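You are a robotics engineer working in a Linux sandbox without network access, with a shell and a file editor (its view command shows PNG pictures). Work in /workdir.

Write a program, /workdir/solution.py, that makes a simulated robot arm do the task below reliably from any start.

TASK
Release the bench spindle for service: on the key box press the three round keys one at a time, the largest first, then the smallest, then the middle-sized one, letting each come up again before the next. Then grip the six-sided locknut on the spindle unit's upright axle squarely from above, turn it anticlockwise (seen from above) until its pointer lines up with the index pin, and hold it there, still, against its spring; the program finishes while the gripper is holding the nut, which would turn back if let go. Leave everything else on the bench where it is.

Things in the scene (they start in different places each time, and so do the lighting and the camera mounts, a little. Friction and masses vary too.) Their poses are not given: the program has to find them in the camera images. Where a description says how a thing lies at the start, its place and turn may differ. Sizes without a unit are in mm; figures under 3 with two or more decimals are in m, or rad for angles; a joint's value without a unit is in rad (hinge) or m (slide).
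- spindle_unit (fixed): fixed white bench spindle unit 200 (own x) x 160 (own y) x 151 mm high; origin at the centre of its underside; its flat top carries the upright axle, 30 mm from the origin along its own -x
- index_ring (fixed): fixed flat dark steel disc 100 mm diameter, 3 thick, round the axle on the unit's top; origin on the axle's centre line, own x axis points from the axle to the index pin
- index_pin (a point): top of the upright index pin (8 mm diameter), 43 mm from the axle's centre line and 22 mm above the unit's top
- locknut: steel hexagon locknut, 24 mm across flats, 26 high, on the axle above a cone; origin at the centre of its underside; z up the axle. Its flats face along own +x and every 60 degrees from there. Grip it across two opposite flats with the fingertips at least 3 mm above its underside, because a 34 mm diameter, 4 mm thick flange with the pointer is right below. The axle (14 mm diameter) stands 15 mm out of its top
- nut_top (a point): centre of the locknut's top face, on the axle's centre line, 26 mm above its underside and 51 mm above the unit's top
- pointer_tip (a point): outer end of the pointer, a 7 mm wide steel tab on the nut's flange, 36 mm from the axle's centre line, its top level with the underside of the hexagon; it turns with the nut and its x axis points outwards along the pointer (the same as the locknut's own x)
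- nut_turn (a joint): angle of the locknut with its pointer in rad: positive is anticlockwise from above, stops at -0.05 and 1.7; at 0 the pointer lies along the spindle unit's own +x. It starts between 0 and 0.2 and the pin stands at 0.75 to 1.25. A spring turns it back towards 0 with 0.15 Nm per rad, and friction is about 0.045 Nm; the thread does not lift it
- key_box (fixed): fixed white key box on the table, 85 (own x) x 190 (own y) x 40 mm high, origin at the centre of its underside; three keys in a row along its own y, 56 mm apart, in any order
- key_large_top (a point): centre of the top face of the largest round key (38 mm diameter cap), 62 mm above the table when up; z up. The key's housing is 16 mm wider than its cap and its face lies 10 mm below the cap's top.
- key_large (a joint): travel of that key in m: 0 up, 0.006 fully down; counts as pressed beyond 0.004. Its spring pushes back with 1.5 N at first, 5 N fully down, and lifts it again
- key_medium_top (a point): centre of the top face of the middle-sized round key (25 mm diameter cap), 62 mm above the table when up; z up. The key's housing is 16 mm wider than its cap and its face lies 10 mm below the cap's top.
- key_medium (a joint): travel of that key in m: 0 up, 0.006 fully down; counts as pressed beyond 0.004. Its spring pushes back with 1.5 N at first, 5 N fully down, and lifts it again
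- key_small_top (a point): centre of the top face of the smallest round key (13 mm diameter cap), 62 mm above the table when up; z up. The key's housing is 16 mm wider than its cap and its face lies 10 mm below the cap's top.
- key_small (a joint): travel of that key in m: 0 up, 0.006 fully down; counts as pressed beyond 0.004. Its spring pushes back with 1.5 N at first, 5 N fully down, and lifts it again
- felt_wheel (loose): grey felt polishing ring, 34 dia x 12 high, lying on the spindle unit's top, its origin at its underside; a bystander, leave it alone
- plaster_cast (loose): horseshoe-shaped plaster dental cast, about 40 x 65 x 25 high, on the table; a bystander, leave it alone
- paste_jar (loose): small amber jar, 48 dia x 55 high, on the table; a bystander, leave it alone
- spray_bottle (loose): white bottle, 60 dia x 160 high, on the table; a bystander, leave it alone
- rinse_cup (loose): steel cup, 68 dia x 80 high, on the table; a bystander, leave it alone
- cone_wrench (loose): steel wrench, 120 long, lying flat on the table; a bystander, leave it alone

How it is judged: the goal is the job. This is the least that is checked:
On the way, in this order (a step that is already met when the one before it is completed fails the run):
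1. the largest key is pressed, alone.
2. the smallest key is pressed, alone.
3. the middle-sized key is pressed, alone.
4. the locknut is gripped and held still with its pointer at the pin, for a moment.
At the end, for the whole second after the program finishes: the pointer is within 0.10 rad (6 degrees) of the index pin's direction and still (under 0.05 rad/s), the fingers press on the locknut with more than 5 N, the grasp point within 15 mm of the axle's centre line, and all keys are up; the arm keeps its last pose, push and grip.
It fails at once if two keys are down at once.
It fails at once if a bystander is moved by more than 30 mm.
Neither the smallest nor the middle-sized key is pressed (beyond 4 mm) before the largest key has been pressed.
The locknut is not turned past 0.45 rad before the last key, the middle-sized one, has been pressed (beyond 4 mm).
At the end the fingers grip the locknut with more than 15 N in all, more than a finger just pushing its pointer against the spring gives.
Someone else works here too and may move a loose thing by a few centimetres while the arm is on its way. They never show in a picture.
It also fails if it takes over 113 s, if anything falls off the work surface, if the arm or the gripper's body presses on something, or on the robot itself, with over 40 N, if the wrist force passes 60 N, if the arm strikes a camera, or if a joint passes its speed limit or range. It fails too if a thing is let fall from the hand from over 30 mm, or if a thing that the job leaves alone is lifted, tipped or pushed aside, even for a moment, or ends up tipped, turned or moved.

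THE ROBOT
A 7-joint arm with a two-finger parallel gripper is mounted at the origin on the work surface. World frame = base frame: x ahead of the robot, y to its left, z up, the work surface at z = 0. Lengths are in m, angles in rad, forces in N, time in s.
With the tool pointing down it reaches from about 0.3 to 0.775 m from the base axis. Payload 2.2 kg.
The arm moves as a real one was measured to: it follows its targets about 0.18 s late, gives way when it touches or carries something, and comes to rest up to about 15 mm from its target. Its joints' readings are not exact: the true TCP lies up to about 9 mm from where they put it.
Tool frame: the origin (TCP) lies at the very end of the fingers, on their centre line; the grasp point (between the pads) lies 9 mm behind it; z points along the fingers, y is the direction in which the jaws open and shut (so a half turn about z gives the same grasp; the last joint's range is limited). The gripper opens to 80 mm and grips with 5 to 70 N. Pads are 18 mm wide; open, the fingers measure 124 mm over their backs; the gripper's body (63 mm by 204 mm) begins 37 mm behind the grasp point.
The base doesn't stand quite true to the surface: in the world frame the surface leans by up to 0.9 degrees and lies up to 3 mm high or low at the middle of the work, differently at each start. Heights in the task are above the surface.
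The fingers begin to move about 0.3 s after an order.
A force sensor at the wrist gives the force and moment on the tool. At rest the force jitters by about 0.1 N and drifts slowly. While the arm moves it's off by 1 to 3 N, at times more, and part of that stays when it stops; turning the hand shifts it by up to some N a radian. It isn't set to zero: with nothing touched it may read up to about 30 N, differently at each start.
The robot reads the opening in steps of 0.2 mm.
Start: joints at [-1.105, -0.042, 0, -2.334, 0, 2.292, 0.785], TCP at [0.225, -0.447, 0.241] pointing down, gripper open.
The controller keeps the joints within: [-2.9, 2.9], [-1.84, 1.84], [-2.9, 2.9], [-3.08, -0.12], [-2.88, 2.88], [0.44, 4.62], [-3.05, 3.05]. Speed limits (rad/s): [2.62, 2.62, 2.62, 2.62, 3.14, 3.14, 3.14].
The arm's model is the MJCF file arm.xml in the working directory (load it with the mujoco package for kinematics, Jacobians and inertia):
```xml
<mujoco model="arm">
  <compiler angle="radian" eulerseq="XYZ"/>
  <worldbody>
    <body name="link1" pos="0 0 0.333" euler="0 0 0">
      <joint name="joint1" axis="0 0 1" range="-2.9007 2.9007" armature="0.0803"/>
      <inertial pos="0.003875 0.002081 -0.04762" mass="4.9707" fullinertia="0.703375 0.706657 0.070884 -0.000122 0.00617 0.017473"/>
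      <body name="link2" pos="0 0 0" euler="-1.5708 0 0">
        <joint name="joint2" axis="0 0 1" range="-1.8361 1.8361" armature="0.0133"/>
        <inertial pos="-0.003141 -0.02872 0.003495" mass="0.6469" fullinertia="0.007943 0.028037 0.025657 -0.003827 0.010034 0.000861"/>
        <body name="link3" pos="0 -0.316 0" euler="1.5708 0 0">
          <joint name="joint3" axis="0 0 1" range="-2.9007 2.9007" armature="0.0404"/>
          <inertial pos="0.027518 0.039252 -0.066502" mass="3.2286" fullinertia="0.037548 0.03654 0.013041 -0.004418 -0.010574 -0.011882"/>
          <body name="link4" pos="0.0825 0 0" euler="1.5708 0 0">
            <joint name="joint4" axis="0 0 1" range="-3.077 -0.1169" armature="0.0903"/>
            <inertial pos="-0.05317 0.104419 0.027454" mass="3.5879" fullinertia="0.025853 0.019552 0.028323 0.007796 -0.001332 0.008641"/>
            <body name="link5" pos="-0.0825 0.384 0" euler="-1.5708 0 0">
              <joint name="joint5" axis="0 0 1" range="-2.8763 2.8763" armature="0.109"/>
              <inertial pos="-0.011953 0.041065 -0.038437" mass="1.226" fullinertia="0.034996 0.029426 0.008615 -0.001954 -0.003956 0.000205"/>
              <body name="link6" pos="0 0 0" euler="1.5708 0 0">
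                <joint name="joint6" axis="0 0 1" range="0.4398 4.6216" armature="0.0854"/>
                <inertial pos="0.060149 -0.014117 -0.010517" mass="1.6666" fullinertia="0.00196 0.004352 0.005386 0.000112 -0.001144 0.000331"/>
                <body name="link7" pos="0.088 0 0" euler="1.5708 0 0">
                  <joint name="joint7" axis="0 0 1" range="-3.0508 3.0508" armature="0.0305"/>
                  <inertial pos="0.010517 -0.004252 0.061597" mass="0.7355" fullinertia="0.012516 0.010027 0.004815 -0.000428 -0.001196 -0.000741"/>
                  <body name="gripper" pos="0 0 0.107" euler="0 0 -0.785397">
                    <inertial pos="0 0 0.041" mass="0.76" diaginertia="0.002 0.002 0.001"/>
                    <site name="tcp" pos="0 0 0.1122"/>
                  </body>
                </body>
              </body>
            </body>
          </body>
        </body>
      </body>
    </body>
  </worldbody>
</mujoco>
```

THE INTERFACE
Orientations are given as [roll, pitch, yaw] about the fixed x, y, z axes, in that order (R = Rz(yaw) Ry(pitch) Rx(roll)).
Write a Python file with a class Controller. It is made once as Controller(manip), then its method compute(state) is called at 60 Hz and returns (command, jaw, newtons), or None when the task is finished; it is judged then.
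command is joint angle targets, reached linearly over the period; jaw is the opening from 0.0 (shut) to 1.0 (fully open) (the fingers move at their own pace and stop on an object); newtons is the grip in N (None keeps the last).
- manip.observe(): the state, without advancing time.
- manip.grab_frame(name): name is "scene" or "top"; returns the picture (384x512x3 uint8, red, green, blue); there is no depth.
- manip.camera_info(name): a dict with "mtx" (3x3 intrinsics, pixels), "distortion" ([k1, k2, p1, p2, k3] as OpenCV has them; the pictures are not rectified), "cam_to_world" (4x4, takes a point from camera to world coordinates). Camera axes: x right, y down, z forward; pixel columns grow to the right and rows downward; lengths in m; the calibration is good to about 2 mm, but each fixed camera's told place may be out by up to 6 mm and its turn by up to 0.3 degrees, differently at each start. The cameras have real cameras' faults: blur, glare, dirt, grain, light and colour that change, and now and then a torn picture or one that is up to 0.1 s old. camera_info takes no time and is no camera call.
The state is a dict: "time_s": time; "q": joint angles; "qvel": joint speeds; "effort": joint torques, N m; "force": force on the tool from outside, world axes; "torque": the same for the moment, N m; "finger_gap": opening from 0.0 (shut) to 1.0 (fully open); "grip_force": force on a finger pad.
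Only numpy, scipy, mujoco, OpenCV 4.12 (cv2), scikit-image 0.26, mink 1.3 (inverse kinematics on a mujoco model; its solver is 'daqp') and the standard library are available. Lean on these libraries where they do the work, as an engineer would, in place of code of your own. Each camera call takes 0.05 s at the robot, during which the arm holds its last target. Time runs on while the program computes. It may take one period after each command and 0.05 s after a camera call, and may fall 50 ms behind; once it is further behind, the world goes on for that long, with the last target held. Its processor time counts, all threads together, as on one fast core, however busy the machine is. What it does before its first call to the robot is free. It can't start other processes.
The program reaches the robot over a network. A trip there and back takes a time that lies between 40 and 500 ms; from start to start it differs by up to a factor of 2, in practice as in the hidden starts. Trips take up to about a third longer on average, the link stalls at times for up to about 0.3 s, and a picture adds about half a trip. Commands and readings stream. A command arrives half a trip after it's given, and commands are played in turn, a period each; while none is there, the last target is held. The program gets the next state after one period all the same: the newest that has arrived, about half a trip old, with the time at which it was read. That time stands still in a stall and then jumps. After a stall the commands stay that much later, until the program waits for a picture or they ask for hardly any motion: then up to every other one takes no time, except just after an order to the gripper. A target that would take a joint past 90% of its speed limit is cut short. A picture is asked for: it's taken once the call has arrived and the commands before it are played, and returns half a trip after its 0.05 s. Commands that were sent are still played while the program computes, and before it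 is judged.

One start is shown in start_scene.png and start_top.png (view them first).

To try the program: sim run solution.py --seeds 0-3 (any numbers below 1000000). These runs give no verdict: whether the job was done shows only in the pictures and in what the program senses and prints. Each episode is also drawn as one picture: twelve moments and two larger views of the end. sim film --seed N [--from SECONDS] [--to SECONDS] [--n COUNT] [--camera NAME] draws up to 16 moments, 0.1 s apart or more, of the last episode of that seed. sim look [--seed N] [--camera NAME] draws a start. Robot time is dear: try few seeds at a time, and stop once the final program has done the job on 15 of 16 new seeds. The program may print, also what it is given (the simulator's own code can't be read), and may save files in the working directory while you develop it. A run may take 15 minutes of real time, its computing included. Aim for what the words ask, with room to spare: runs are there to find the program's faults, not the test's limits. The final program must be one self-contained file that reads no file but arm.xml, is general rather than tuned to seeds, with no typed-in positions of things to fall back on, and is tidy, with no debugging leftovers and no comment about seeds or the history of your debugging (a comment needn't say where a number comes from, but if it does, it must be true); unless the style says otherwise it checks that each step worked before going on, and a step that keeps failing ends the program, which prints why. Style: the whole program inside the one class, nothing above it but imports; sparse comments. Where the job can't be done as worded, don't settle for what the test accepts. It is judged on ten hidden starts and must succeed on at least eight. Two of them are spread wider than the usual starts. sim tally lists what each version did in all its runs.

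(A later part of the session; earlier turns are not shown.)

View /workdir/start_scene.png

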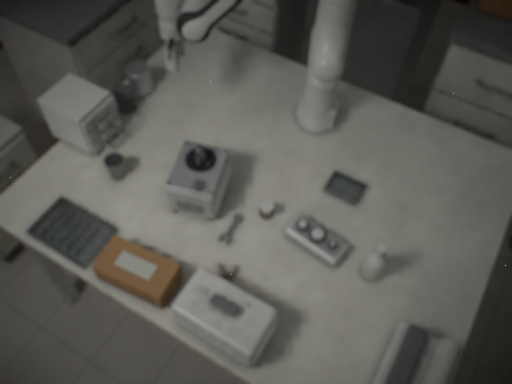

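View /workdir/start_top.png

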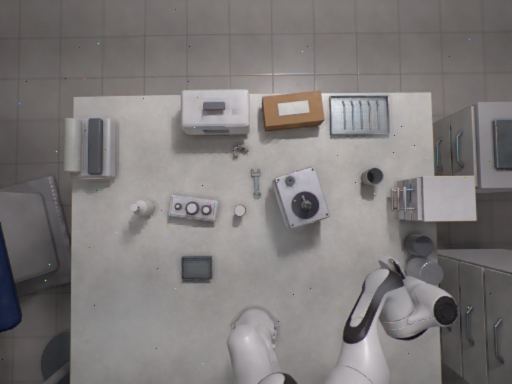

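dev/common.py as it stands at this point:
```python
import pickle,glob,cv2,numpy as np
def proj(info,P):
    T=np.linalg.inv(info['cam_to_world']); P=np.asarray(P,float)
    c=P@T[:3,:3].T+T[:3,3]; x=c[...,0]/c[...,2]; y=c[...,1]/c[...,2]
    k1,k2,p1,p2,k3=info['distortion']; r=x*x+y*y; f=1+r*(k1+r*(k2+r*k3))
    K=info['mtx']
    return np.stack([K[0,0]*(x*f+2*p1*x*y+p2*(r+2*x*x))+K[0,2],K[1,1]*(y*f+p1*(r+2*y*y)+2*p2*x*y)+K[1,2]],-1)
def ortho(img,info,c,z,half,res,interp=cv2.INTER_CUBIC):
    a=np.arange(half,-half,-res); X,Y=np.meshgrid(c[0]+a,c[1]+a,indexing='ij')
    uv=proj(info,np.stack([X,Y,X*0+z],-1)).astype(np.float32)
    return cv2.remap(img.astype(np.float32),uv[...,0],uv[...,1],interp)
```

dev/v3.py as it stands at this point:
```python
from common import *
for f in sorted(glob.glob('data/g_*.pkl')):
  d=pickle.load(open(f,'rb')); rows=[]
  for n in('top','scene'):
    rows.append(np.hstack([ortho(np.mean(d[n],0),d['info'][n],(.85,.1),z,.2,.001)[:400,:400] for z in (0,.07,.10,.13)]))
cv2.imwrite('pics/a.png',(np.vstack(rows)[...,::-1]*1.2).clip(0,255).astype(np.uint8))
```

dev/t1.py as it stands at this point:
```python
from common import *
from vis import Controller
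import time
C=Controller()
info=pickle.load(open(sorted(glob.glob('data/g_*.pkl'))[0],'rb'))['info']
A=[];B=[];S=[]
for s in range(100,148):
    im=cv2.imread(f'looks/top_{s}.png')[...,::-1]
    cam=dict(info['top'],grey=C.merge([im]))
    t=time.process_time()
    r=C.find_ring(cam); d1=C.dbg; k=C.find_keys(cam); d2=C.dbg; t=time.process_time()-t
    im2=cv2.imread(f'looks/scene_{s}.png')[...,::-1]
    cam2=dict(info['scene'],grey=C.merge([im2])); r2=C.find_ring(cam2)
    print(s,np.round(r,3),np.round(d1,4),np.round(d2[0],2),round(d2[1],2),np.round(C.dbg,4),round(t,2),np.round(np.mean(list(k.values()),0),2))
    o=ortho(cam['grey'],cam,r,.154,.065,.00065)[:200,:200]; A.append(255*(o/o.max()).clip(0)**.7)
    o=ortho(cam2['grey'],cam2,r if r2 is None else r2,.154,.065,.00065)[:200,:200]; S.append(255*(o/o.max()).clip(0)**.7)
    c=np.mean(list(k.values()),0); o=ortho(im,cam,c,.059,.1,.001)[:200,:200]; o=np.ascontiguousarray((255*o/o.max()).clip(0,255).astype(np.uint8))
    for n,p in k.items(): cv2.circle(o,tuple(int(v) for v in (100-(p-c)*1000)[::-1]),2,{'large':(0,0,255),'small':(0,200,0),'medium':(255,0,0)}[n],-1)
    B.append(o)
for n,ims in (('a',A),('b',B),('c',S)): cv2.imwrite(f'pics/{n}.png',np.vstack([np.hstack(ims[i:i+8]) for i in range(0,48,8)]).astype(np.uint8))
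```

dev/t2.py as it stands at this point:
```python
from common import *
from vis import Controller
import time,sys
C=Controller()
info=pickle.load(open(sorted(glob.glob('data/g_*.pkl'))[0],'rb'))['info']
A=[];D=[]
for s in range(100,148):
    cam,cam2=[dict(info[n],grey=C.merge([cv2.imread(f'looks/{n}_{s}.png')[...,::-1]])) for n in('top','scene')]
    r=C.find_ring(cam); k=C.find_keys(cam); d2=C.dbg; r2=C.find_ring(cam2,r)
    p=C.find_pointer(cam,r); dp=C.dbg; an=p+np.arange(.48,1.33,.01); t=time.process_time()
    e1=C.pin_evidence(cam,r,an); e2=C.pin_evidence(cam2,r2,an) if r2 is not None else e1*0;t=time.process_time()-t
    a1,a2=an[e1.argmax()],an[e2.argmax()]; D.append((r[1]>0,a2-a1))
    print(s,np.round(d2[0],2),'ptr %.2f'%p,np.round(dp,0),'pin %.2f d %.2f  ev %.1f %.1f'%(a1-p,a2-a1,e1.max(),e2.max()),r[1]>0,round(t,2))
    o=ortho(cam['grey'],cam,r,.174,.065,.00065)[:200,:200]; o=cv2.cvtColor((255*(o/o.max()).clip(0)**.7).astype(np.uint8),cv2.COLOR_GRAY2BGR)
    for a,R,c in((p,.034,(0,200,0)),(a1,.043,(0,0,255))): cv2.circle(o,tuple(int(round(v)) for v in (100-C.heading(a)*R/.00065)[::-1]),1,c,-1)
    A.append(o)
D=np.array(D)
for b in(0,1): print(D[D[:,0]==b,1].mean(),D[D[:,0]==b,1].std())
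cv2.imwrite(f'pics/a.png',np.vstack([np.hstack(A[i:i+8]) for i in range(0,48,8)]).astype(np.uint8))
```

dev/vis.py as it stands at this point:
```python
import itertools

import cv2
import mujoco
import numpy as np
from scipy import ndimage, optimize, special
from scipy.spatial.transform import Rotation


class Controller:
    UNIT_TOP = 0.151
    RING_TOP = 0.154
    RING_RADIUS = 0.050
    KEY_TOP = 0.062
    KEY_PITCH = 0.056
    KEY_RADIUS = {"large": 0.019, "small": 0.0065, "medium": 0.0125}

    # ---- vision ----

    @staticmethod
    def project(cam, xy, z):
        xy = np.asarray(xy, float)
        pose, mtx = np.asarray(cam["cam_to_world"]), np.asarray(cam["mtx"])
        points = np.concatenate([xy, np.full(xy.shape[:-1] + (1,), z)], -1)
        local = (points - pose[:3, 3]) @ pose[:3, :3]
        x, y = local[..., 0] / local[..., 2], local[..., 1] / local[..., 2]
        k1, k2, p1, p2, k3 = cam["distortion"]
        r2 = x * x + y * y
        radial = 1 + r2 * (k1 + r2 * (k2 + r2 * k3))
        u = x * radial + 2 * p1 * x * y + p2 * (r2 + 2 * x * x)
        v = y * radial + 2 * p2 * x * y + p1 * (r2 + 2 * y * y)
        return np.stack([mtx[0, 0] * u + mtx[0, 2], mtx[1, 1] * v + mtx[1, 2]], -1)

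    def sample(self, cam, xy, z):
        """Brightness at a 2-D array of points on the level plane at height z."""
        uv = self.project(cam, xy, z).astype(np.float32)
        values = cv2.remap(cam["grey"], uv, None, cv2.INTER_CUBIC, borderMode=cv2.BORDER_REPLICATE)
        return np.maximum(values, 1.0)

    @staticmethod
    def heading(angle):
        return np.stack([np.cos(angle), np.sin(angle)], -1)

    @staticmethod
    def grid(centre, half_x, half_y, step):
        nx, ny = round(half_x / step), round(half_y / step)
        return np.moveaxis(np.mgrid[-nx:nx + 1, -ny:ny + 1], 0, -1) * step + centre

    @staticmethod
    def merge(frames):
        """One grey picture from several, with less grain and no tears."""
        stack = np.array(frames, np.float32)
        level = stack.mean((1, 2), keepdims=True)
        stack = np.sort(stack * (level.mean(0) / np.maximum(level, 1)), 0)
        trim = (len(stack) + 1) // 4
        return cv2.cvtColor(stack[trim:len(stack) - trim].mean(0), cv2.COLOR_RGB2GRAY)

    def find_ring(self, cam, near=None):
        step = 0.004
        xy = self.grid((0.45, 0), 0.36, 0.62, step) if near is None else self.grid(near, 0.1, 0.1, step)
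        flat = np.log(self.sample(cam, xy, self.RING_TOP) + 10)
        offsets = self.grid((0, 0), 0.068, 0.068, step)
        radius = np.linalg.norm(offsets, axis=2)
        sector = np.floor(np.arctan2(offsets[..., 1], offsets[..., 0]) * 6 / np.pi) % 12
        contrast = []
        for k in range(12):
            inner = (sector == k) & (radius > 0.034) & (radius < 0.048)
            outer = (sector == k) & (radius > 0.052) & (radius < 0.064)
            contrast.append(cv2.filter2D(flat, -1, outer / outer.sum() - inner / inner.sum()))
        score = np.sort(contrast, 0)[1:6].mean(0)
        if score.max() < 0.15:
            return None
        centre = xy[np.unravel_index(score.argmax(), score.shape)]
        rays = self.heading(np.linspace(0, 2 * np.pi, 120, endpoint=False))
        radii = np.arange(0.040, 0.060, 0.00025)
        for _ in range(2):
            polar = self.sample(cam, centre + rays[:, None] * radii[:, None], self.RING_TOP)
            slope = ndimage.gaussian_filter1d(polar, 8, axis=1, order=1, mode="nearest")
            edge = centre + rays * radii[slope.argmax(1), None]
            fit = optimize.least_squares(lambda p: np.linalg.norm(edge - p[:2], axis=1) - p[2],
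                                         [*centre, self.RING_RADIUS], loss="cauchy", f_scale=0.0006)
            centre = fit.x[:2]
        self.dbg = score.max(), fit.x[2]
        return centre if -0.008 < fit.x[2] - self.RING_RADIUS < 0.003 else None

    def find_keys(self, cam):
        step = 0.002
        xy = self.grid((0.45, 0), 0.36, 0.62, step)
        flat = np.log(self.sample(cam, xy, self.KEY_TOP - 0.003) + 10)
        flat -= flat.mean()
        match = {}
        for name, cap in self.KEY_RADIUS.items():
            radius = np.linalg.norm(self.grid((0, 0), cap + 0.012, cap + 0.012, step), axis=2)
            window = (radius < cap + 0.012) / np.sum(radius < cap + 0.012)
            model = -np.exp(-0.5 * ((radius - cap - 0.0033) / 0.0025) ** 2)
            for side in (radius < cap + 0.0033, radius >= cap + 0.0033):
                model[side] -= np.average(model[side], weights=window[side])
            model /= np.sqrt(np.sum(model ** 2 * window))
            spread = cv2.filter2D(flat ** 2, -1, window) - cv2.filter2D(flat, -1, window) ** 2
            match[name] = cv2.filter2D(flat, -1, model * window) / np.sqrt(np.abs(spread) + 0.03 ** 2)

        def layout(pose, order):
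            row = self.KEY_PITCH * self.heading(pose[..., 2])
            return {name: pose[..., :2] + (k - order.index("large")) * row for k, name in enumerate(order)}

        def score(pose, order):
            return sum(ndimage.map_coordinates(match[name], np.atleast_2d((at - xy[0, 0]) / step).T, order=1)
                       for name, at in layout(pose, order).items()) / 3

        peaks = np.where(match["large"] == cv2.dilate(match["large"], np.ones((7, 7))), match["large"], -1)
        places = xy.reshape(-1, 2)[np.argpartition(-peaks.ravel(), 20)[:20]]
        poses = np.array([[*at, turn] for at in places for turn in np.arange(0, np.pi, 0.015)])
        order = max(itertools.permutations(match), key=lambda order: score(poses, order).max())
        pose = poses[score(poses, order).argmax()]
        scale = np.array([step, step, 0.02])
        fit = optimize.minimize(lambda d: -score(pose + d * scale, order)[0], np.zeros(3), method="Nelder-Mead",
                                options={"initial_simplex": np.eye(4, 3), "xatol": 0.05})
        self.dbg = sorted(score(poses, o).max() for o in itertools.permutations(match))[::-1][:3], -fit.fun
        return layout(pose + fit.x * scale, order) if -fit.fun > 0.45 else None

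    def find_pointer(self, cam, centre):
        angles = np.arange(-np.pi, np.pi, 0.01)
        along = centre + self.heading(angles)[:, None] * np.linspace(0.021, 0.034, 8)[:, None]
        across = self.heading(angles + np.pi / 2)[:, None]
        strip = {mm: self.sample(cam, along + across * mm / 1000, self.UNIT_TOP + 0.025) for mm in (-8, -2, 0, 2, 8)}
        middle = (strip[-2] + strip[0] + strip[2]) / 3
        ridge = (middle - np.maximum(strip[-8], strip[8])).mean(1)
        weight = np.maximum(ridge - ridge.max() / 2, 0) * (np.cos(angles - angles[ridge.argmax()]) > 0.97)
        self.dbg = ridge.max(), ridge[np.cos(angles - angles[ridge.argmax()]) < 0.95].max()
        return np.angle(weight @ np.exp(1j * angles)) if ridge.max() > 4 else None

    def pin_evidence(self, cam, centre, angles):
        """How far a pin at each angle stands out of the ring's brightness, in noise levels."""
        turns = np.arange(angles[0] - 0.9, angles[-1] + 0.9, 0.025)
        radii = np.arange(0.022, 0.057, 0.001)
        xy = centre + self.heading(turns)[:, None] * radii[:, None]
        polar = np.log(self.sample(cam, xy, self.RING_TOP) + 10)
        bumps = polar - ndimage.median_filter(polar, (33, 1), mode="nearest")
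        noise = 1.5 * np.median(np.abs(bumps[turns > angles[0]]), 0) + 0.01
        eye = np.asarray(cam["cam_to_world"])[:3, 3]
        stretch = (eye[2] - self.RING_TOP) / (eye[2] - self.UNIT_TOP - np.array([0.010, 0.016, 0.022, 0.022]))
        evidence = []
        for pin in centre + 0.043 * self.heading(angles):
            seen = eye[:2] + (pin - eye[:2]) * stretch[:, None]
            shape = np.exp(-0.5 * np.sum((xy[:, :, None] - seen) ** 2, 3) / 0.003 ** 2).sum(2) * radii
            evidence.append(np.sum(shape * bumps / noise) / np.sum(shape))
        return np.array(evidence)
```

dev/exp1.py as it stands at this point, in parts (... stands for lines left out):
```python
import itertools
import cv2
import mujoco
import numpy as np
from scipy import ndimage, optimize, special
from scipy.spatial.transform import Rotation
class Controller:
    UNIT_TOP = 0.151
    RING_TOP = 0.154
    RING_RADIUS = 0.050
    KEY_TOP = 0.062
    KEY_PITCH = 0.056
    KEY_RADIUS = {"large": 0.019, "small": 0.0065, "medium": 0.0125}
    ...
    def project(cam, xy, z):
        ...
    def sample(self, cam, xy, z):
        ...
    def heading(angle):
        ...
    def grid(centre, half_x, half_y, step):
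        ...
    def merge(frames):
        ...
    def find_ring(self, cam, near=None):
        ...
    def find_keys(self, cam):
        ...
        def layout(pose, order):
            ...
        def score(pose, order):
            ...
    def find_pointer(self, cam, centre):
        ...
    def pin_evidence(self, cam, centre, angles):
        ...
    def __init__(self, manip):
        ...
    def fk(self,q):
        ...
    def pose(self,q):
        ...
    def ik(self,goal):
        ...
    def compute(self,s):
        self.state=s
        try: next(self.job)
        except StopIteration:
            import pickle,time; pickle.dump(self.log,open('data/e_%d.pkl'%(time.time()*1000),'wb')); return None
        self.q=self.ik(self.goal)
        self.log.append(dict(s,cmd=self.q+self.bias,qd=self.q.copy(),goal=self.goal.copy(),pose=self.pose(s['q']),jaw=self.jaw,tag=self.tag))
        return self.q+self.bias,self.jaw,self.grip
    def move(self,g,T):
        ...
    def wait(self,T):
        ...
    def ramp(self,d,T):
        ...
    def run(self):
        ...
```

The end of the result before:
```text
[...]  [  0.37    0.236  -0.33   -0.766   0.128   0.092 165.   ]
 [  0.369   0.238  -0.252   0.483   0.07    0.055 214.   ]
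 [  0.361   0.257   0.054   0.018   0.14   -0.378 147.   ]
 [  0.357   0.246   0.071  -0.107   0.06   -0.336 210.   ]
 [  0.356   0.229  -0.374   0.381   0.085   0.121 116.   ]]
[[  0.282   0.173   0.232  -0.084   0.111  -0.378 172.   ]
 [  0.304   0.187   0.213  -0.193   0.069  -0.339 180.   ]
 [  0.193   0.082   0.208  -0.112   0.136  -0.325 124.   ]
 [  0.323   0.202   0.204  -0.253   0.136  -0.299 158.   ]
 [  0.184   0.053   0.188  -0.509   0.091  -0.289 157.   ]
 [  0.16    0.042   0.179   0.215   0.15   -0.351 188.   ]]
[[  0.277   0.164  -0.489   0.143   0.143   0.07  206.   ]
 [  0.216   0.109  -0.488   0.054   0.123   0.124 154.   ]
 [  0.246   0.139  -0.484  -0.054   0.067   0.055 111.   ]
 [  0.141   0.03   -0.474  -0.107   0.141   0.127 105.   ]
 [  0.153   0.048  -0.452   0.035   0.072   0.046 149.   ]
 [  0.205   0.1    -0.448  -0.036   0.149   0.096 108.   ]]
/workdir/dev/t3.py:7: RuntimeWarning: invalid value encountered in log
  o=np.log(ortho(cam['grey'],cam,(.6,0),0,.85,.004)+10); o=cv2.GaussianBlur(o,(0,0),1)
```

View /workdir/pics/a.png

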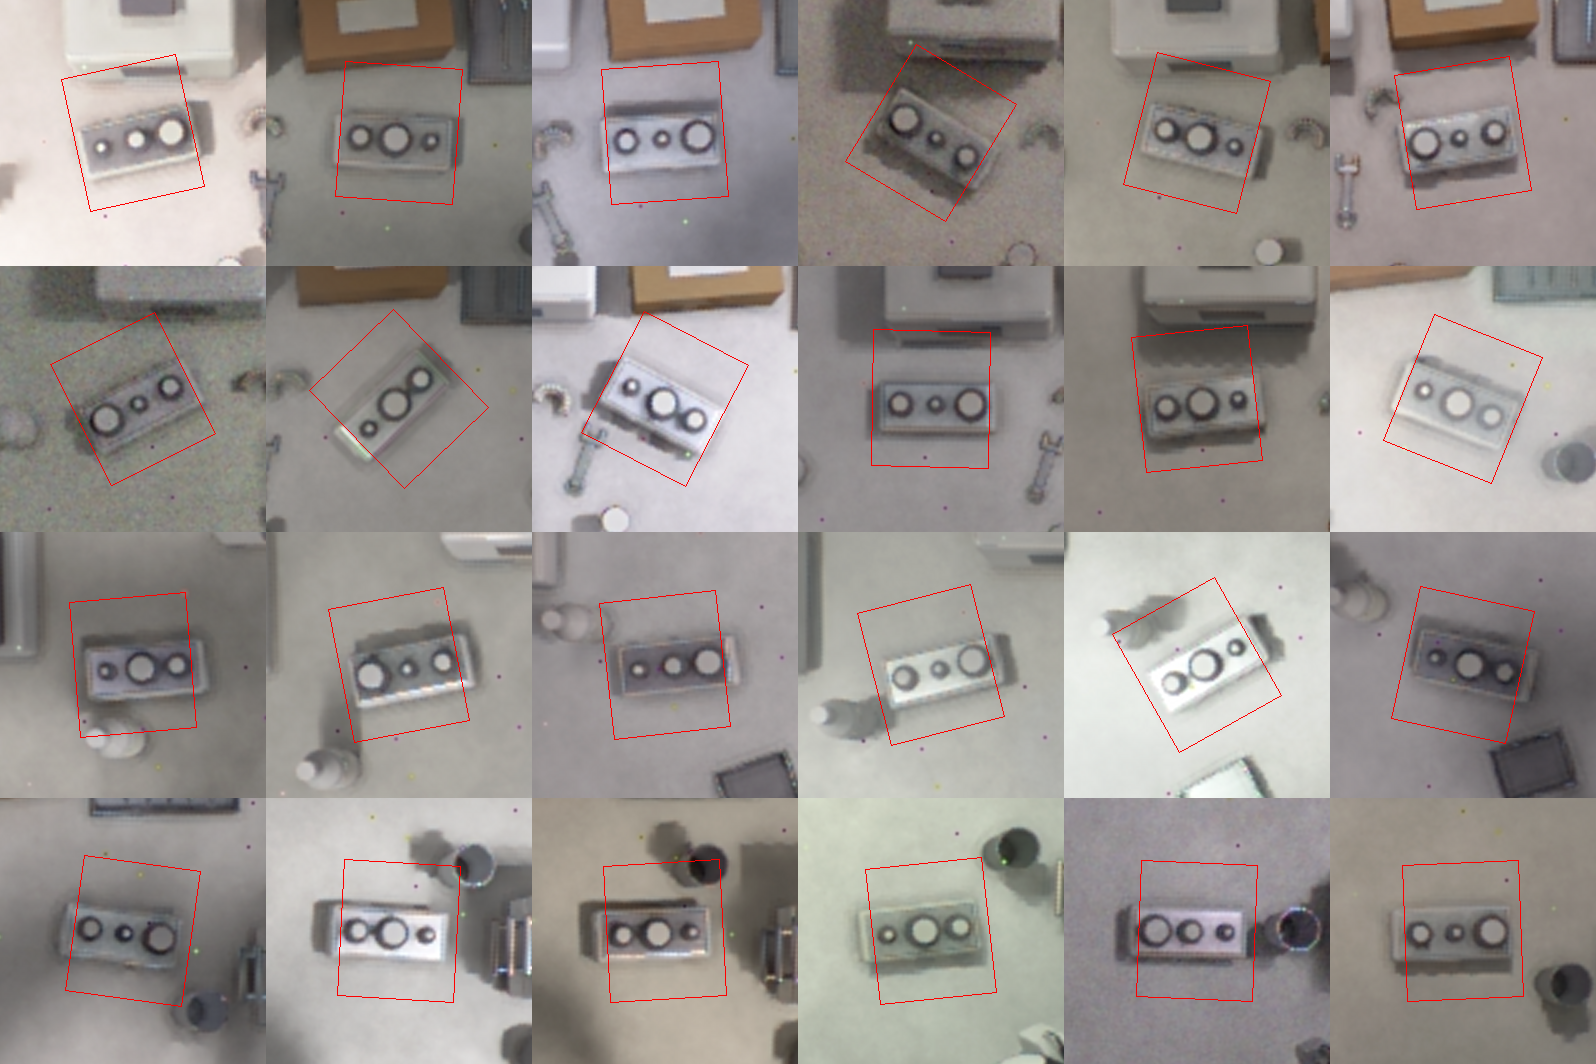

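```bash
cd /workdir; for s in 171 160 165 214 210 172 180 158 157 188 206 154 149; do p=$(sim look --seed $s --camera scene | sed -n 's/picture: //p'); mv $p looks/scene_$s.png; done
cat >> dev/vis.py <<'E'

    def clutter(self, cam, keys):
        """Picture that is 0 on bare bench and 1 on things, without the key box."""
        smooth = cv2.GaussianBlur(np.log(cv2.medianBlur(cam["grey"], 3) + 10), (0, 0), 1.0)
        slope = np.hypot(*np.gradient(smooth))
        floor = 2.5 * np.percentile(slope, 25) + 0.002
        edges = np.clip((slope - floor) / 0.008, 0, 1)
        if keys is not None:
            middle, row = np.mean(keys, 0), keys[0] - keys[1]
            row /= np.linalg.norm(row)
            corners = middle + np.array(list(itertools.product((-0.103, 0.103), (-0.05, 0.05)))) @ [row, [-row[1], row[0]]]
            outline = np.vstack([self.project(cam, corners, z) for z in (0, 0.04)])
            cv2.fillConvexPoly(edges, cv2.convexHull(outline.round().astype(np.int32)), 0)
        size = 11 if keys is not None else 17
        return cv2.morphologyEx(edges, cv2.MORPH_CLOSE, cv2.getStructuringElement(cv2.MORPH_ELLIPSE, (size, size)))

    def key_yaws(self, top, scene, keys):
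        """Turn of the hand at each key that keeps its body furthest from tall things."""
        xy = self.grid(np.mean(keys, 0), 0.22, 0.22, 0.004)
        tall = np.ones(xy.shape[:2])
        for cam, mask in ((top, self.clutter(top, keys)), (scene, self.clutter(scene, None))):
            column = [self.sample(dict(cam, grey=1 + mask), xy + cam["ring"] - top["ring"], z) - 1
                      for z in np.linspace(0.02, 0.14, 7)]
            tall *= np.mean(column, 0) ** 2
        self.dbg = tall
        middle, row = np.mean(keys, 0), keys[0] - keys[1]
        yaws = np.arctan2(middle[1], middle[0]) + np.pi / 4 + np.linspace(-np.pi / 2, np.pi / 2, 37)
        costs = []
        for key in keys:
            out_x = np.abs((xy - key) @ self.heading(yaws).T) - 0.032
            out_y = np.abs((xy - key) @ self.heading(yaws + np.pi / 2).T) - 0.102
            distance = np.hypot(np.maximum(out_x, 0), np.maximum(out_y, 0))
            cost = np.tensordot(tall, np.exp(-distance / 0.015), 2)
            costs.append(cost + 3 * np.sin(yaws - np.arctan2(row[1], row[0])) ** 2)
        a, b, c = np.ix_(*[range(len(yaws))] * 3)
        total = costs[0][a] + costs[1][b] + costs[2][c] + 4 * (a != b) + 4 * (b != c)
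        return yaws[list(np.unravel_index(total.argmin(), total.shape))]
E
cat > dev/t4.py <<'E'
from common import *
from vis import Controller
import sys
C=Controller()
info=pickle.load(open(sorted(glob.glob('data/g_*.pkl'))[1],'rb'))['info']
ims=[]
for s in [118,160,106,147,210,134,171,136,172,157,124,158,180,188,130,154,111,206,101,129,143,122,115,133]:
    im=cv2.imread(f'looks/top_{s}.png')
    cam,cam2=[dict(info[n],grey=C.merge([cv2.imread(f'looks/{n}_{s}.png')[...,::-1]])) for n in('top','scene')]
    cam['ring']=C.find_ring(cam); cam2['ring']=C.find_ring(cam2,cam['ring'])
    P=np.array(list(C.find_keys(cam).values())); c=P.mean(0)
    Y=C.key_yaws(cam,cam2,P)
    o=ortho(im,cam,c,.11,.22,.44/266)[:266,:266]; o=o*200/np.percentile(o,95)
    t=cv2.resize(C.dbg[::-1,::-1],(266,266)); o[...,0]*=1-t.clip(0,1)
    o=np.ascontiguousarray(o.clip(0,255).astype(np.uint8))
    for p,y in zip(P,Y):
        Q=np.array([p+a*C.heading(y)*.0315+b*C.heading(y+np.pi/2)*.102 for a,b in((1,1),(1,-1),(-1,-1),(-1,1))])
        cv2.polylines(o,[(133-(Q-c)/(.44/266))[:,::-1].astype(np.int32)],True,(0,0,255))
    ims.append(o)
cv2.imwrite(f'pics/a.png',np.vstack([np.hstack(ims[i:i+6]) for i in range(0,24,6)]))
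E
python3 dev/t4.py
```

View /workdir/pics/a.png

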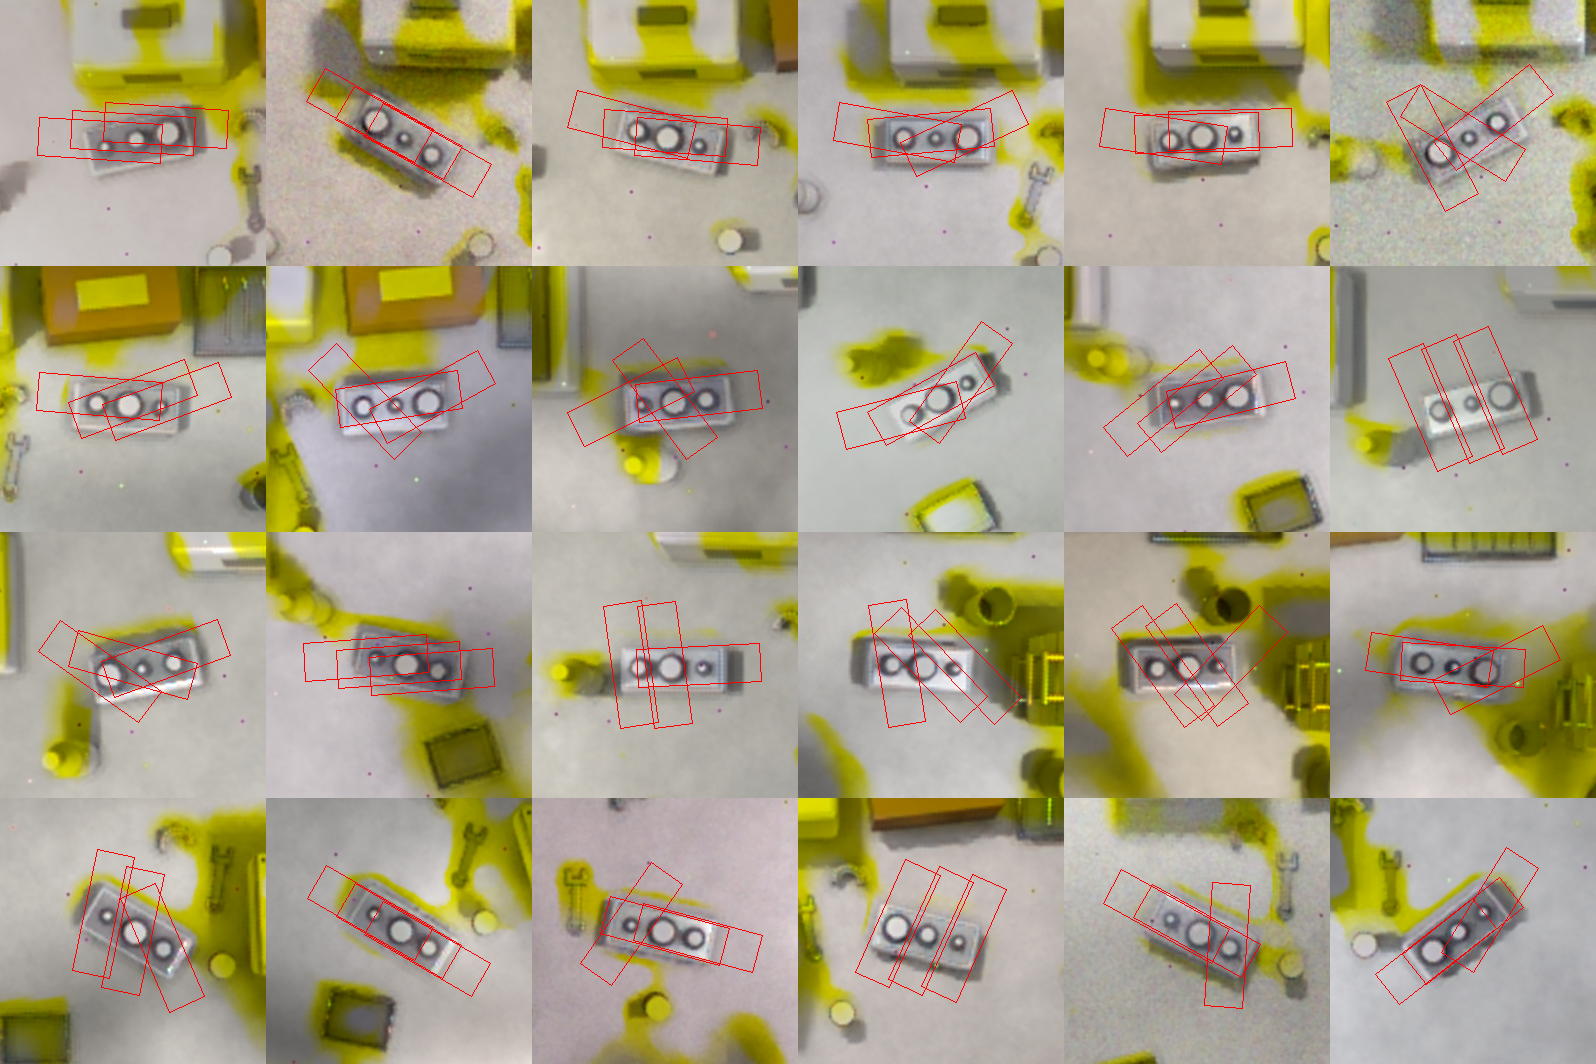

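```bash
cd /workdir; cat > solution.py <<'E'
import itertools
from collections import deque

import cv2
import mujoco
import numpy as np
from scipy import ndimage, optimize, special
from scipy.spatial.transform import Rotation


class Controller:
    """Presses the three keys in order, then turns the locknut to the index pin and holds it.

    The steps are generators that yield once per control period. A pose is
    [x, y, z, yaw] of the TCP with the tool pointing down.
    """

    class Failed(Exception):
        pass

    PERIOD = 1 / 60
    OPENING = 0.080
    TRAVEL_HEIGHT = 0.28
    SWING_HEIGHT = 0.16

    UNIT_TOP = 0.151
    RING_TOP = 0.154
    RING_RADIUS = 0.050
    NUT_BOTTOM = 0.176
    NUT_WIDTH = 0.024
    AXLE_TOP = 0.217
    KEY_TOP = 0.062
    KEY_TRAVEL = 0.006
    KEY_PITCH = 0.056
    KEY_RADIUS = {"large": 0.019, "small": 0.0065, "medium": 0.0125}  # in pressing order

    # Approximate servo model, used to cancel most of the joints' friction.
    JOINT_STIFFNESS = np.diag([40.0, 30, 50, 25, 35, 25, 10])
    TOOL_STIFFNESS = np.diag([400.0, 400, 400, 15, 15, 15])
    FRICTION = np.array([0.62, 0.95, 0.6, 1.2, 0.5, 0.38, 0.42])

    def __init__(self, manip):
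        cv2.setNumThreads(1)
        self.model = mujoco.MjModel.from_xml_path("arm.xml")
        self.data = mujoco.MjData(self.model)
        self.manip = manip
        self.state = manip.observe()
        self.recent = deque([self.state], maxlen=8)
        self.joints = np.array(self.state["q"])
        self.reference = self.joints.copy()
        self.trim = np.zeros(7)
        self.direction = np.zeros(7)
        self.assist = np.zeros(7)
        self.goal = self.pose()
        self.opening, self.grip = self.OPENING, 20.0
        self.lag = 0.5
        self.job = self.run()

    def compute(self, state):
        self.state = state
        self.recent.append(state)
        try:
            next(self.job)
        except StopIteration:
            return None
        except self.Failed as reason:
            print(f"Stopped: {reason}")
            return None
        return self.command(), self.opening / self.OPENING, self.grip

    # ---- the job ----

    def run(self):
        keys, yaws, axle, pointer, pin = self.survey()
        rise = yield from self.press_keys(keys, yaws)
        # The jaws close on the flats 60 degrees from the pointer.
        yaw = self.reachable_yaw(pointer - np.pi / 6, axle)
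        nut = yield from self.feel_nut(axle, yaw, rise)
        yield from self.turn_nut(nut, yaw, pin - pointer)
        print("Done: keys pressed, locknut held at the index pin.")

    def survey(self):
        frames = {"top": [], "scene": []}
        for _ in range(3):
            stamps = []
            for name in ("top", "scene") * 4:
                frames[name].append(self.manip.grab_frame(name))
                stamps.append(self.manip.observe()["time_s"])
            self.lag = np.clip((np.median(np.diff(stamps)) - 0.05) / 1.5, 0.05, 0.7) + 0.25
            top, scene = (dict(self.manip.camera_info(name), grey=self.merge(frames[name])) for name in frames)
            try:
                return self.read_bench(top, scene)
            except self.Failed as reason:
                failure = reason
        raise failure

    def press_keys(self, keys, yaws):
        """Returns how much higher than nominal the keys were felt to be."""
        self.opening = 0.0
        yield from self.move(z=self.TRAVEL_HEIGHT)
        top, doubt, shift = self.KEY_TOP, 0.016, np.zeros(2)
        for name, key, yaw in zip(self.KEY_RADIUS, keys, yaws):
            if abs(yaw - self.goal[3]) > 0.01:
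                yield from self.move(z=max(self.goal[2], self.SWING_HEIGHT))
            for _ in range(3):
                yield from self.move(xy=key + shift, yaw=yaw)
                yield from self.move(z=top + doubt + 0.008)
                yield from self.settle(0.002)
                touch = yield from self.push_down(top - doubt - 0.012)
                pressed = touch is not None and touch["sprung"] and abs(touch["z"] + self.KEY_TRAVEL - top) < doubt
                if pressed:
                    top, doubt = touch["z"] + self.KEY_TRAVEL, 0.003
                yield from self.lift_clear(top)
                if pressed:
                    break
                if touch is not None:
                    shift = shift + 0.009 * touch["side"]
            else:
                yield from self.move(z=self.SWING_HEIGHT)
                raise self.Failed(f"the {name} key was not felt to go down")
        return top - self.KEY_TOP

    def feel_nut(self, axle, yaw, rise):
        """Centre of the nut's underside as the joints' readings put it, found by touch."""
        yield from self.move(z=self.TRAVEL_HEIGHT)
        for _ in range(2):
            self.opening = 0.070
            normals, offsets, widths = [], [], []
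            for turn in (yaw + np.pi / 3, yaw):
                yield from self.move(xy=axle, yaw=turn)
                yield from self.move(z=self.NUT_BOTTOM + rise + 0.014)
                yield from self.settle(0.003)
                widths.append((yield from self.pinch(20.0)))
                here = self.pose()
                normals.append(self.heading(here[3] + np.pi / 2))
                offsets.append(normals[-1] @ here[:2])
                axle = axle + np.linalg.pinv(normals) @ (offsets - np.array(normals) @ axle)
                self.opening = 0.070
                yield from self.move(xy=axle)
                yield from self.until(lambda: self.gap() > 0.04, "the fingers did not open")
            if abs(widths[-1] - self.NUT_WIDTH) < 0.002 and widths[0] > 0.01:
                break
            if max(widths) < 0.016:
                rise -= 0.008
        else:
            raise self.Failed("the locknut was not felt between the fingers")

        yield from self.move(z=self.AXLE_TOP + rise + 0.016)
        yield from self.until(lambda: self.pose()[2] > self.goal[2] - 0.008, "the hand did not rise off the nut")
        self.opening = 0.0
        yield from self.settle(0.002)
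        yield from self.until(lambda: self.gap() < 0.004, "the fingers did not shut above the axle")
        touch = yield from self.push_down(self.AXLE_TOP + rise - 0.014, newtons=5.0)
        if touch is None:
            raise self.Failed("the axle's top was not felt")
        yield from self.lift_clear(touch["z"])
        return np.array([*axle, touch["z"] - (self.AXLE_TOP - self.NUT_BOTTOM)])

    def turn_nut(self, nut, yaw, turn):
        for _ in range(2):
            self.opening = 0.050
            yield from self.until(lambda: self.gap() > 0.04, "the fingers did not open")
            yield from self.move(xy=nut[:2], z=nut[2] + 0.008, yaw=yaw)
            yield from self.settle(0.001)
            yield from self.pinch(60.0)
            if not self.holding():
                continue
            yield from self.move(yaw=yaw + turn, spin=0.4)
            for _ in range(5):
                yield from self.rest()
                error = self.wrap(yaw + turn - self.pose()[3])
                if abs(error) < 0.008:
                    break
                yield from self.move(yaw=self.goal[3] + np.clip(error, -0.1, 0.1), spin=0.2)
            yield from self.wait(1.0)
            yield from self.rest()
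            if self.holding() and abs(self.wrap(yaw + turn - self.pose()[3])) < 0.03:
                return
        raise self.Failed("the locknut could not be held squarely at the pin")

    # ---- touch ----

    def gap(self):
        return self.state["finger_gap"] * self.OPENING

    def holding(self):
        return abs(self.gap() - self.NUT_WIDTH) < 0.0012 and self.state["grip_force"] > 25

    def wrench(self):
        return np.mean([[*state["force"], *state["torque"]] for state in self.recent], 0)

    def pinch(self, newtons):
        """Shuts the fingers, which draws the yielding arm to the middle of what they meet."""
        self.opening, self.grip = 0.0, newtons
        yield from self.wait(self.lag + 0.3)
        yield from self.until(lambda: self.gap() < 0.038, "the fingers were blocked")
        yield from self.rest(0.4)
        return self.gap()

    def push_down(self, floor, newtons=8.0):
        """Lowers the fingertips until they meet something firm; None if they reach the floor height."""
        zero, trace = self.wrench(), []
        while (self.wrench() - zero)[2] < newtons:
            if self.pose()[2] < floor or self.goal[2] < floor - 0.025:
                return None
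            trace.append((self.pose()[2], self.state["force"][2]))
            if self.fresh():
                self.goal[2] -= min(0.014, 0.008 / self.lag) * self.PERIOD
            yield
        yield from self.wait(0.3)
        force, torque = np.split(self.wrench() - zero, 2)
        bottom = self.pose()[2]
        sensor_height = self.data.body("link7").xpos[2] - bottom
        side = (np.array([-torque[1], torque[0]]) - sensor_height * force[:2]) / force[2]
        side += self.data.body("link7").xpos[:2] - self.data.site("tcp").xpos[:2]
        height, push = (np.array(trace) - (bottom, 0)).T
        stroke, free = push[(height > 0.001) & (height < 0.0045)], push[height > 0.007][-20:]
        sprung = len(stroke) > 0 and np.median(stroke) - np.median([zero[2], *free]) > 1.3
        return {"z": bottom, "sprung": sprung, "side": side / np.linalg.norm(side), "raw": side}

    def lift_clear(self, level):
        yield from self.move(z=max(level, self.pose()[2]) + 0.020)
        yield from self.until(lambda: self.pose()[2] > level + 0.005, "the fingers did not lift clear")

    # ---- motion ----

    @staticmethod
    def wrap(angle):
        return (angle + np.pi) % (2 * np.pi) - np.pi

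    @staticmethod
    def heading(angle):
        return np.stack([np.cos(angle), np.sin(angle)], -1)

    def reachable_yaw(self, yaw, place):
        """The same grasp, half-turned if need be to leave the last joint room to turn the nut."""
        easiest = np.arctan2(place[1], place[0]) + 0.15
        return easiest + self.wrap(2 * (yaw - easiest)) / 2

    def kinematics(self, joints):
        self.data.qpos[:] = joints
        mujoco.mj_kinematics(self.model, self.data)
        mujoco.mj_comPos(self.model, self.data)
        tcp, jacobian = self.data.site("tcp"), np.zeros((6, 7))
        mujoco.mj_jacSite(self.model, self.data, jacobian[:3], jacobian[3:], tcp.id)
        return tcp.xpos.copy(), tcp.xmat.reshape(3, 3).copy(), jacobian

    def pose(self):
        position, axes, _ = self.kinematics(self.state["q"])
        return np.array([*position, np.arctan2(axes[1, 0], axes[0, 0])])

    def goal_error(self, joints):
        position, axes, jacobian = self.kinematics(joints)
        turn = Rotation.from_euler("xyz", [np.pi, 0, self.goal[3]]) * Rotation.from_matrix(axes.T)
        return np.concatenate([self.goal[:3] - position, turn.as_rotvec()]), jacobian

    def command(self):
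        used = [0, 1, 3, 4, 5, 6]
        error, jacobian = self.goal_error(self.joints)
        self.joints[used] += np.clip(np.linalg.lstsq(jacobian[:, used], error, rcond=0.01)[0], -0.04, 0.04)
        step = self.joints + self.trim - self.reference
        self.reference += step
        self.direction = np.clip(self.direction + step / 0.0005, -1, 1)
        self.assist += np.clip(self.direction - self.assist, -0.25, 0.25)
        stiffness = self.JOINT_STIFFNESS + jacobian.T @ self.TOOL_STIFFNESS @ jacobian
        return self.reference + np.linalg.solve(stiffness, self.FRICTION * self.assist)

    def move(self, xy=None, z=None, yaw=None, spin=1.1):
        start, end = self.goal.copy(), self.goal.copy()
        for part, value in ((slice(2), xy), (2, z), (3, yaw)):
            if value is not None:
                end[part] = value
        distance = np.linalg.norm((end - start)[:3])
        seconds = max(distance / 0.28, 2.8 * np.sqrt(distance), abs(end[3] - start[3]) / spin)
        for share in np.linspace(0, 1, int(seconds / self.PERIOD) + 2)[1:]:
            self.goal = start + (end - start) * (1 - np.cos(np.pi * share)) / 2
            yield

    def fresh(self):
        return self.state["time_s"] > self.recent[len(self.recent) // 2]["time_s"]

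    def wait(self, seconds):
        yield from range(round(seconds / self.PERIOD))

    def until(self, condition, complaint):
        for _ in self.wait(4.0):
            if condition():
                return
            yield
        raise self.Failed(complaint)

    def rest(self, delay=None):
        yield from self.wait(self.lag + 0.15 if delay is None else delay)
        for _ in self.wait(1.5):
            speed = np.abs(np.mean([state["qvel"] for state in self.recent], 0)).max()
            if self.fresh() and speed < 0.008 and np.ptp([state["finger_gap"] for state in self.recent]) < 0.004:
                return
            yield

    def settle(self, tolerance):
        for _ in range(3):
            yield from self.rest()
            error, _ = self.goal_error(self.state["q"])
            if np.linalg.norm(error[:3] * (1, 1, 0.6)) < tolerance and np.linalg.norm(error[3:]) < 0.005 + 10 * tolerance:
                return
            if np.linalg.norm(error[:3]) > 0.02:
                raise self.Failed("the arm is held back from its target")
            self.trim += self.joints - self.state["q"]
        yield from self.rest()

E
python3 - <<'E'
import re
s=open('dev/vis.py').read()
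s=s[s.index('    # ---- vision'):]
s=re.sub(r'        self\.dbg = .*\n','',s)
s=s.replace('''    @staticmethod
    def heading(angle):
        return np.stack([np.cos(angle), np.sin(angle)], -1)

''','')
s=s.replace('''    # ---- vision ----
''','''    # ---- vision ----

    def read_bench(self, top, scene):
        top["ring"] = self.find_ring(top)
        if top["ring"] is None:
            raise self.Failed("the index ring was not seen")
        scene["ring"] = self.find_ring(scene, top["ring"])
        cams = [cam for cam in (top, scene) if cam["ring"] is not None]
        keys = self.find_keys(top)
        pointer = self.find_pointer(top)
        pin = self.find_pin(cams, pointer)
        # The cameras' mounting errors are independent, so a blend is better than either.
        shift = 0.3 * (cams[-1]["ring"] - top["ring"])
        return keys + shift, self.key_yaws(cams, keys), top["ring"] + shift, pointer, pin
''')
s=s.replace('''        return layout(pose + fit.x * scale, order) if -fit.fun > 0.45 else None
''','''        if -fit.fun < 0.35:
            raise self.Failed("the three keys were not seen")
        found = layout(pose + fit.x * scale, order)
        return np.array([found[name] for name in self.KEY_RADIUS])
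''')
s=s.replace("def find_pointer(self, cam, centre):","def find_pointer(self, cam):").replace("along = centre + self","along = cam[\"ring\"] + self").replace("self.UNIT_TOP + 0.025","self.NUT_BOTTOM")
s=s.replace('''        weight = np.maximum(ridge''','''        if ridge.max() < 6:
            raise self.Failed("the pointer was not seen")
        weight = np.maximum(ridge''').replace(" if ridge.max() > 4 else None","")
s=s.replace('''    def pin_evidence(''','''    def find_pin(self, cams, pointer):
        angles = pointer + np.arange(0.48, 1.33, 0.01)
        # The blurred scene view mostly serves to tell the pin from specks in the top view.
        evidence = sum(weight * self.pin_evidence(cam, cam["ring"], angles) for weight, cam in zip((1, 0.4), cams))
        if evidence.max() < 1.5:
            raise self.Failed("the index pin was not seen")
        return angles[evidence.argmax()]

    def pin_evidence(''')
s=s.replace("def key_yaws(self, top, scene, keys)","def key_yaws(self, cams, keys)").replace('''        for cam, mask in ((top, self.clutter(top, keys)), (scene, self.clutter(scene, None))):
''','''        for cam, masked, power in zip(cams, (keys, None), (1.3, 2)):
            mask = self.clutter(cam, masked)
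''').replace('cam["ring"] - top["ring"]','cam["ring"] - cams[0]["ring"]').replace("np.mean(column, 0) ** 2","np.mean(column, 0) ** power").replace("cost + 3 * np","cost + 15 * np").replace("4 * (a != b) + 4 * (b != c)","10 * (a != b) + 10 * (b != c)")
open('solution.py','a').write(s)
E
cat > dev/tail.py <<'E'

Base=Controller
import pickle,time,sys
class Controller(Base):
    def __init__(s,m):
        s.log=[];s.tag='';s.extra={}; super().__init__(m); np.set_printoptions(precision=1,suppress=True,linewidth=200)
    def compute(s,st):
        r=super().compute(st)
        if r is None:
            s.extra['end']=[s.manip.grab_frame('scene') for _ in range(3)]
            t=time.time()*1000
            pickle.dump(s.log,open('data/e_%d.pkl'%t,'wb')); pickle.dump(s.extra,open('data/x_%d.pkl'%t,'wb')); print('log %d'%t); return None
        s.log.append(dict(st,cmd=r[0],qd=s.joints.copy(),goal=s.goal.copy(),pose=s.pose(),tag=s.tag))
        return r
    def p(s,*a): print('%.1f'%s.state['time_s'],*a)
    def read_bench(s,top,scene):
        s.extra['cams']=(top,scene); r=s.r=super().read_bench(top,scene); s.extra['r']=r
        s.p('lag %.2f'%s.lag,'keys',r[0].ravel()*1e3,np.degrees(r[1]),'axle',r[2]*1e3,'ptr %.3f pin %.3f'%r[3:]); return r
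    def push_down(s,*a,**k):
        s.tag='push'; t=yield from super().push_down(*a,**k); s.tag=''
        s.p('touch',t and ('%.1f'%(t['z']*1e3),bool(t['sprung']),t.get('raw',t['side'])*1e3),'xyerr',(s.pose()-s.goal)[:2]*1e3); return t
    def pinch(s,n):
        f=s.wrench(); p=s.pose(); g=yield from super().pinch(n); s.f0=f; s.p('pinch %.1f'%(g*1e3),'moved',(s.pose()-p)*1e3,'F',(s.wrench()-f)[:3],'%.0f'%s.state['grip_force']); return g
    def settle(s,*a,**k):
        t=s.state['time_s']; s.tag='settle'; yield from super().settle(*a,**k); s.tag=''; s.p('  settle %.1fs'%(s.state['time_s']-t),s.goal_error(s.state['q'])[0]*1e3)
    def feel_nut(s,a,y,rise):
        n=yield from super().feel_nut(a,y,rise); s.extra['nut']=n; s.extra['rise']=rise
        s.p('NUT felt-top/scene/used',*[(n[:2]-c)*1e3 for c in [c['ring'] for c in s.extra['cams']]+[a] if c is not None],'dz %.1f keys dz %.1f'%((n[2]-.176)*1e3,rise*1e3)); return n
    def turn_nut(s,n,y,t):
        yield from super().turn_nut(n,y,t); w=s.wrench()-s.f0
        s.p('END',(s.pose()-[*n,y+t])*1e3,'gap %.1f grip %.0f'%(s.gap()*1e3,s.state['grip_force']),'F',w[:3],'Tz %.3f'%w[5])
E
cat > dev/run.sh <<'E'
cd /workdir; cat solution.py dev/tail.py > dev/logged.py; sim run dev/logged.py --seeds $1
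E
bash dev/run.sh 0-1
```

```text
seed 0: ran (66.49 s, 0.44 s of it while the program computed)
  peaks (forces smoothed over 0.04 s; joint_speed as a share of its limit): {'wrist_N': 14.66, 'joint_speed': 0.5}
  printed:
    0.0 lag 0.62 keys [ 481.1 -102.7  479.1 -158.6  477.1 -214.6] [81.9 81.9 16.9] axle [529.1 207.3] ptr -0.280 pin 0.870
    12.0   settle 2.8s [ 0.8  0.3 -0.   0.6 -2.  -1.5]
    15.3 touch ('62.1', True, array([14.9, -2.9])) xyerr [-3.2  0.4]
    18.7   settle 1.6s [-0.2 -0.2 -0.8 -0.2  0.1 -1.9]
    21.6 touch ('61.7', True, array([3.6, 1.1])) xyerr [-0.   0.5]
    26.0   settle 0.9s [-1.7 -0.5  1.4  0.5  2.  -9.4]
    29.3 touch ('61.4', True, array([-0.8, -5.4])) xyerr [0.7 1.1]
    36.9   settle 2.6s [ 1.4  0.3  0.3  2.4 -2.4 -0.3]
    38.3 pinch 23.7 moved [ 0.5 -2.4 -0.2 -2.4] F [ 0.5 -0.8  1.2] 20
    41.2   settle 1.0s [ 1.2  1.2  0.5  4.6 -3.6 -1.2]
    42.7 pinch 23.7 moved [ 3.3  3.2 -0.1  0.9] F [ 4.3  2.4 -1.5] 20
    48.0   settle 3.4s [-1.2  0.4  0.2  1.5  2.8  2.2]
    50.2 touch ('226.0', False, array([4.4, 8.2])) xyerr [ 0.3 -0.7]
    51.1 NUT felt-top/scene/used [-1.  -2.2] [15.3 -0.1] [ 3.9 -1.6] dz 9.0 keys dz 5.4
    55.5   settle 2.7s [ 0.3  0.4  0.1  3.7 -3.6 -0.9]
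    56.8 pinch 23.7 moved [ 0.4  0.3  0.2 -0.1] F [ 0.  -1.3  0.3] 60
    63.1 END [ 0.2 -0.2  8.1  0.5] gap 23.6 grip 59 F [-2.3 -4.4 -0.7] Tz -0.323
    Done: keys pressed, locknut held at the index pin.
    log 1799216820387
seed 1: ran (58.58 s, 0.51 s of it while the program computed)
  peaks (forces smoothed over 0.04 s; joint_speed as a share of its limit): {'wrist_N': 14.78, 'joint_speed': 0.5}
  printed:
    0.0 lag 0.54 keys [422.4 308.6 437.3 254.6 407.4 362.5] [16.5 16.5 16.5] axle [ 490.2 -228.2] ptr 0.381 pin 1.221
    10.6   settle 1.8s [-1.2  0.4 -2.5 -2.4  6.8 -0.1]
    13.8 touch ('61.6', True, array([ 1.6, -3. ])) xyerr [-0.9 -1.7]
    18.0   settle 2.5s [ 0.4 -0.3 -0.5 -0.  -1.3 -2.4]
    20.6 touch ('61.3', True, array([5.4, 1.1])) xyerr [-1.9 -0.6]
    24.2   settle 1.5s [-0.9  1.  -0.6  0.3 -0.2  2.6]
    26.8 touch ('61.9', True, array([-2.4, -7.6])) xyerr [ 0.6 -1.3]
    32.5   settle 0.7s [-0.9  1.9  2.2  4.   4.7  9.8]
    33.8 pinch 23.7 moved [ 7.2 -5.6 -0.3  0.5] F [ 6.1 -4.1 -1.3] 20
    36.6   settle 1.0s [-0.8  2.  -1.   4.2  4.6 -0.1]
    37.9 pinch 23.7 moved [-0.7 -3.5  0.1 -4.4] F [-0.3 -1.7  0.1] 20
    42.0   settle 2.4s [ 0.5 -0.8  2.1 -0.9 -4.4 -1. ]
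    44.2 touch ('222.2', False, array([-4.4,  0.3])) xyerr [-1.  1.]
    45.0 NUT felt-top/scene/used [  8.  -13.1] [-3.1 -8.5] [  4.6 -11.7] dz 5.2 keys dz 5.9
    49.8   settle 3.1s [ 0.9 -0.2  0.7  0.7 -3.2 -0.8]
    51.0 pinch 23.7 moved [ 0.2 -0.   0.   0.1] F [-0.7  0.2  0.6] 60
    55.6 END [-0.6 -0.5  7.3 -6.8] gap 23.7 grip 60 F [-1.   1.4  0. ] Tz -0.183
    Done: keys pressed, locknut held at the index pin.
    log 1799216812014
seed 0 drawn, picture: /workdir/pics/film_5_0.png
seed 1 drawn, picture: /workdir/pics/film_5_1.png
2 run
```

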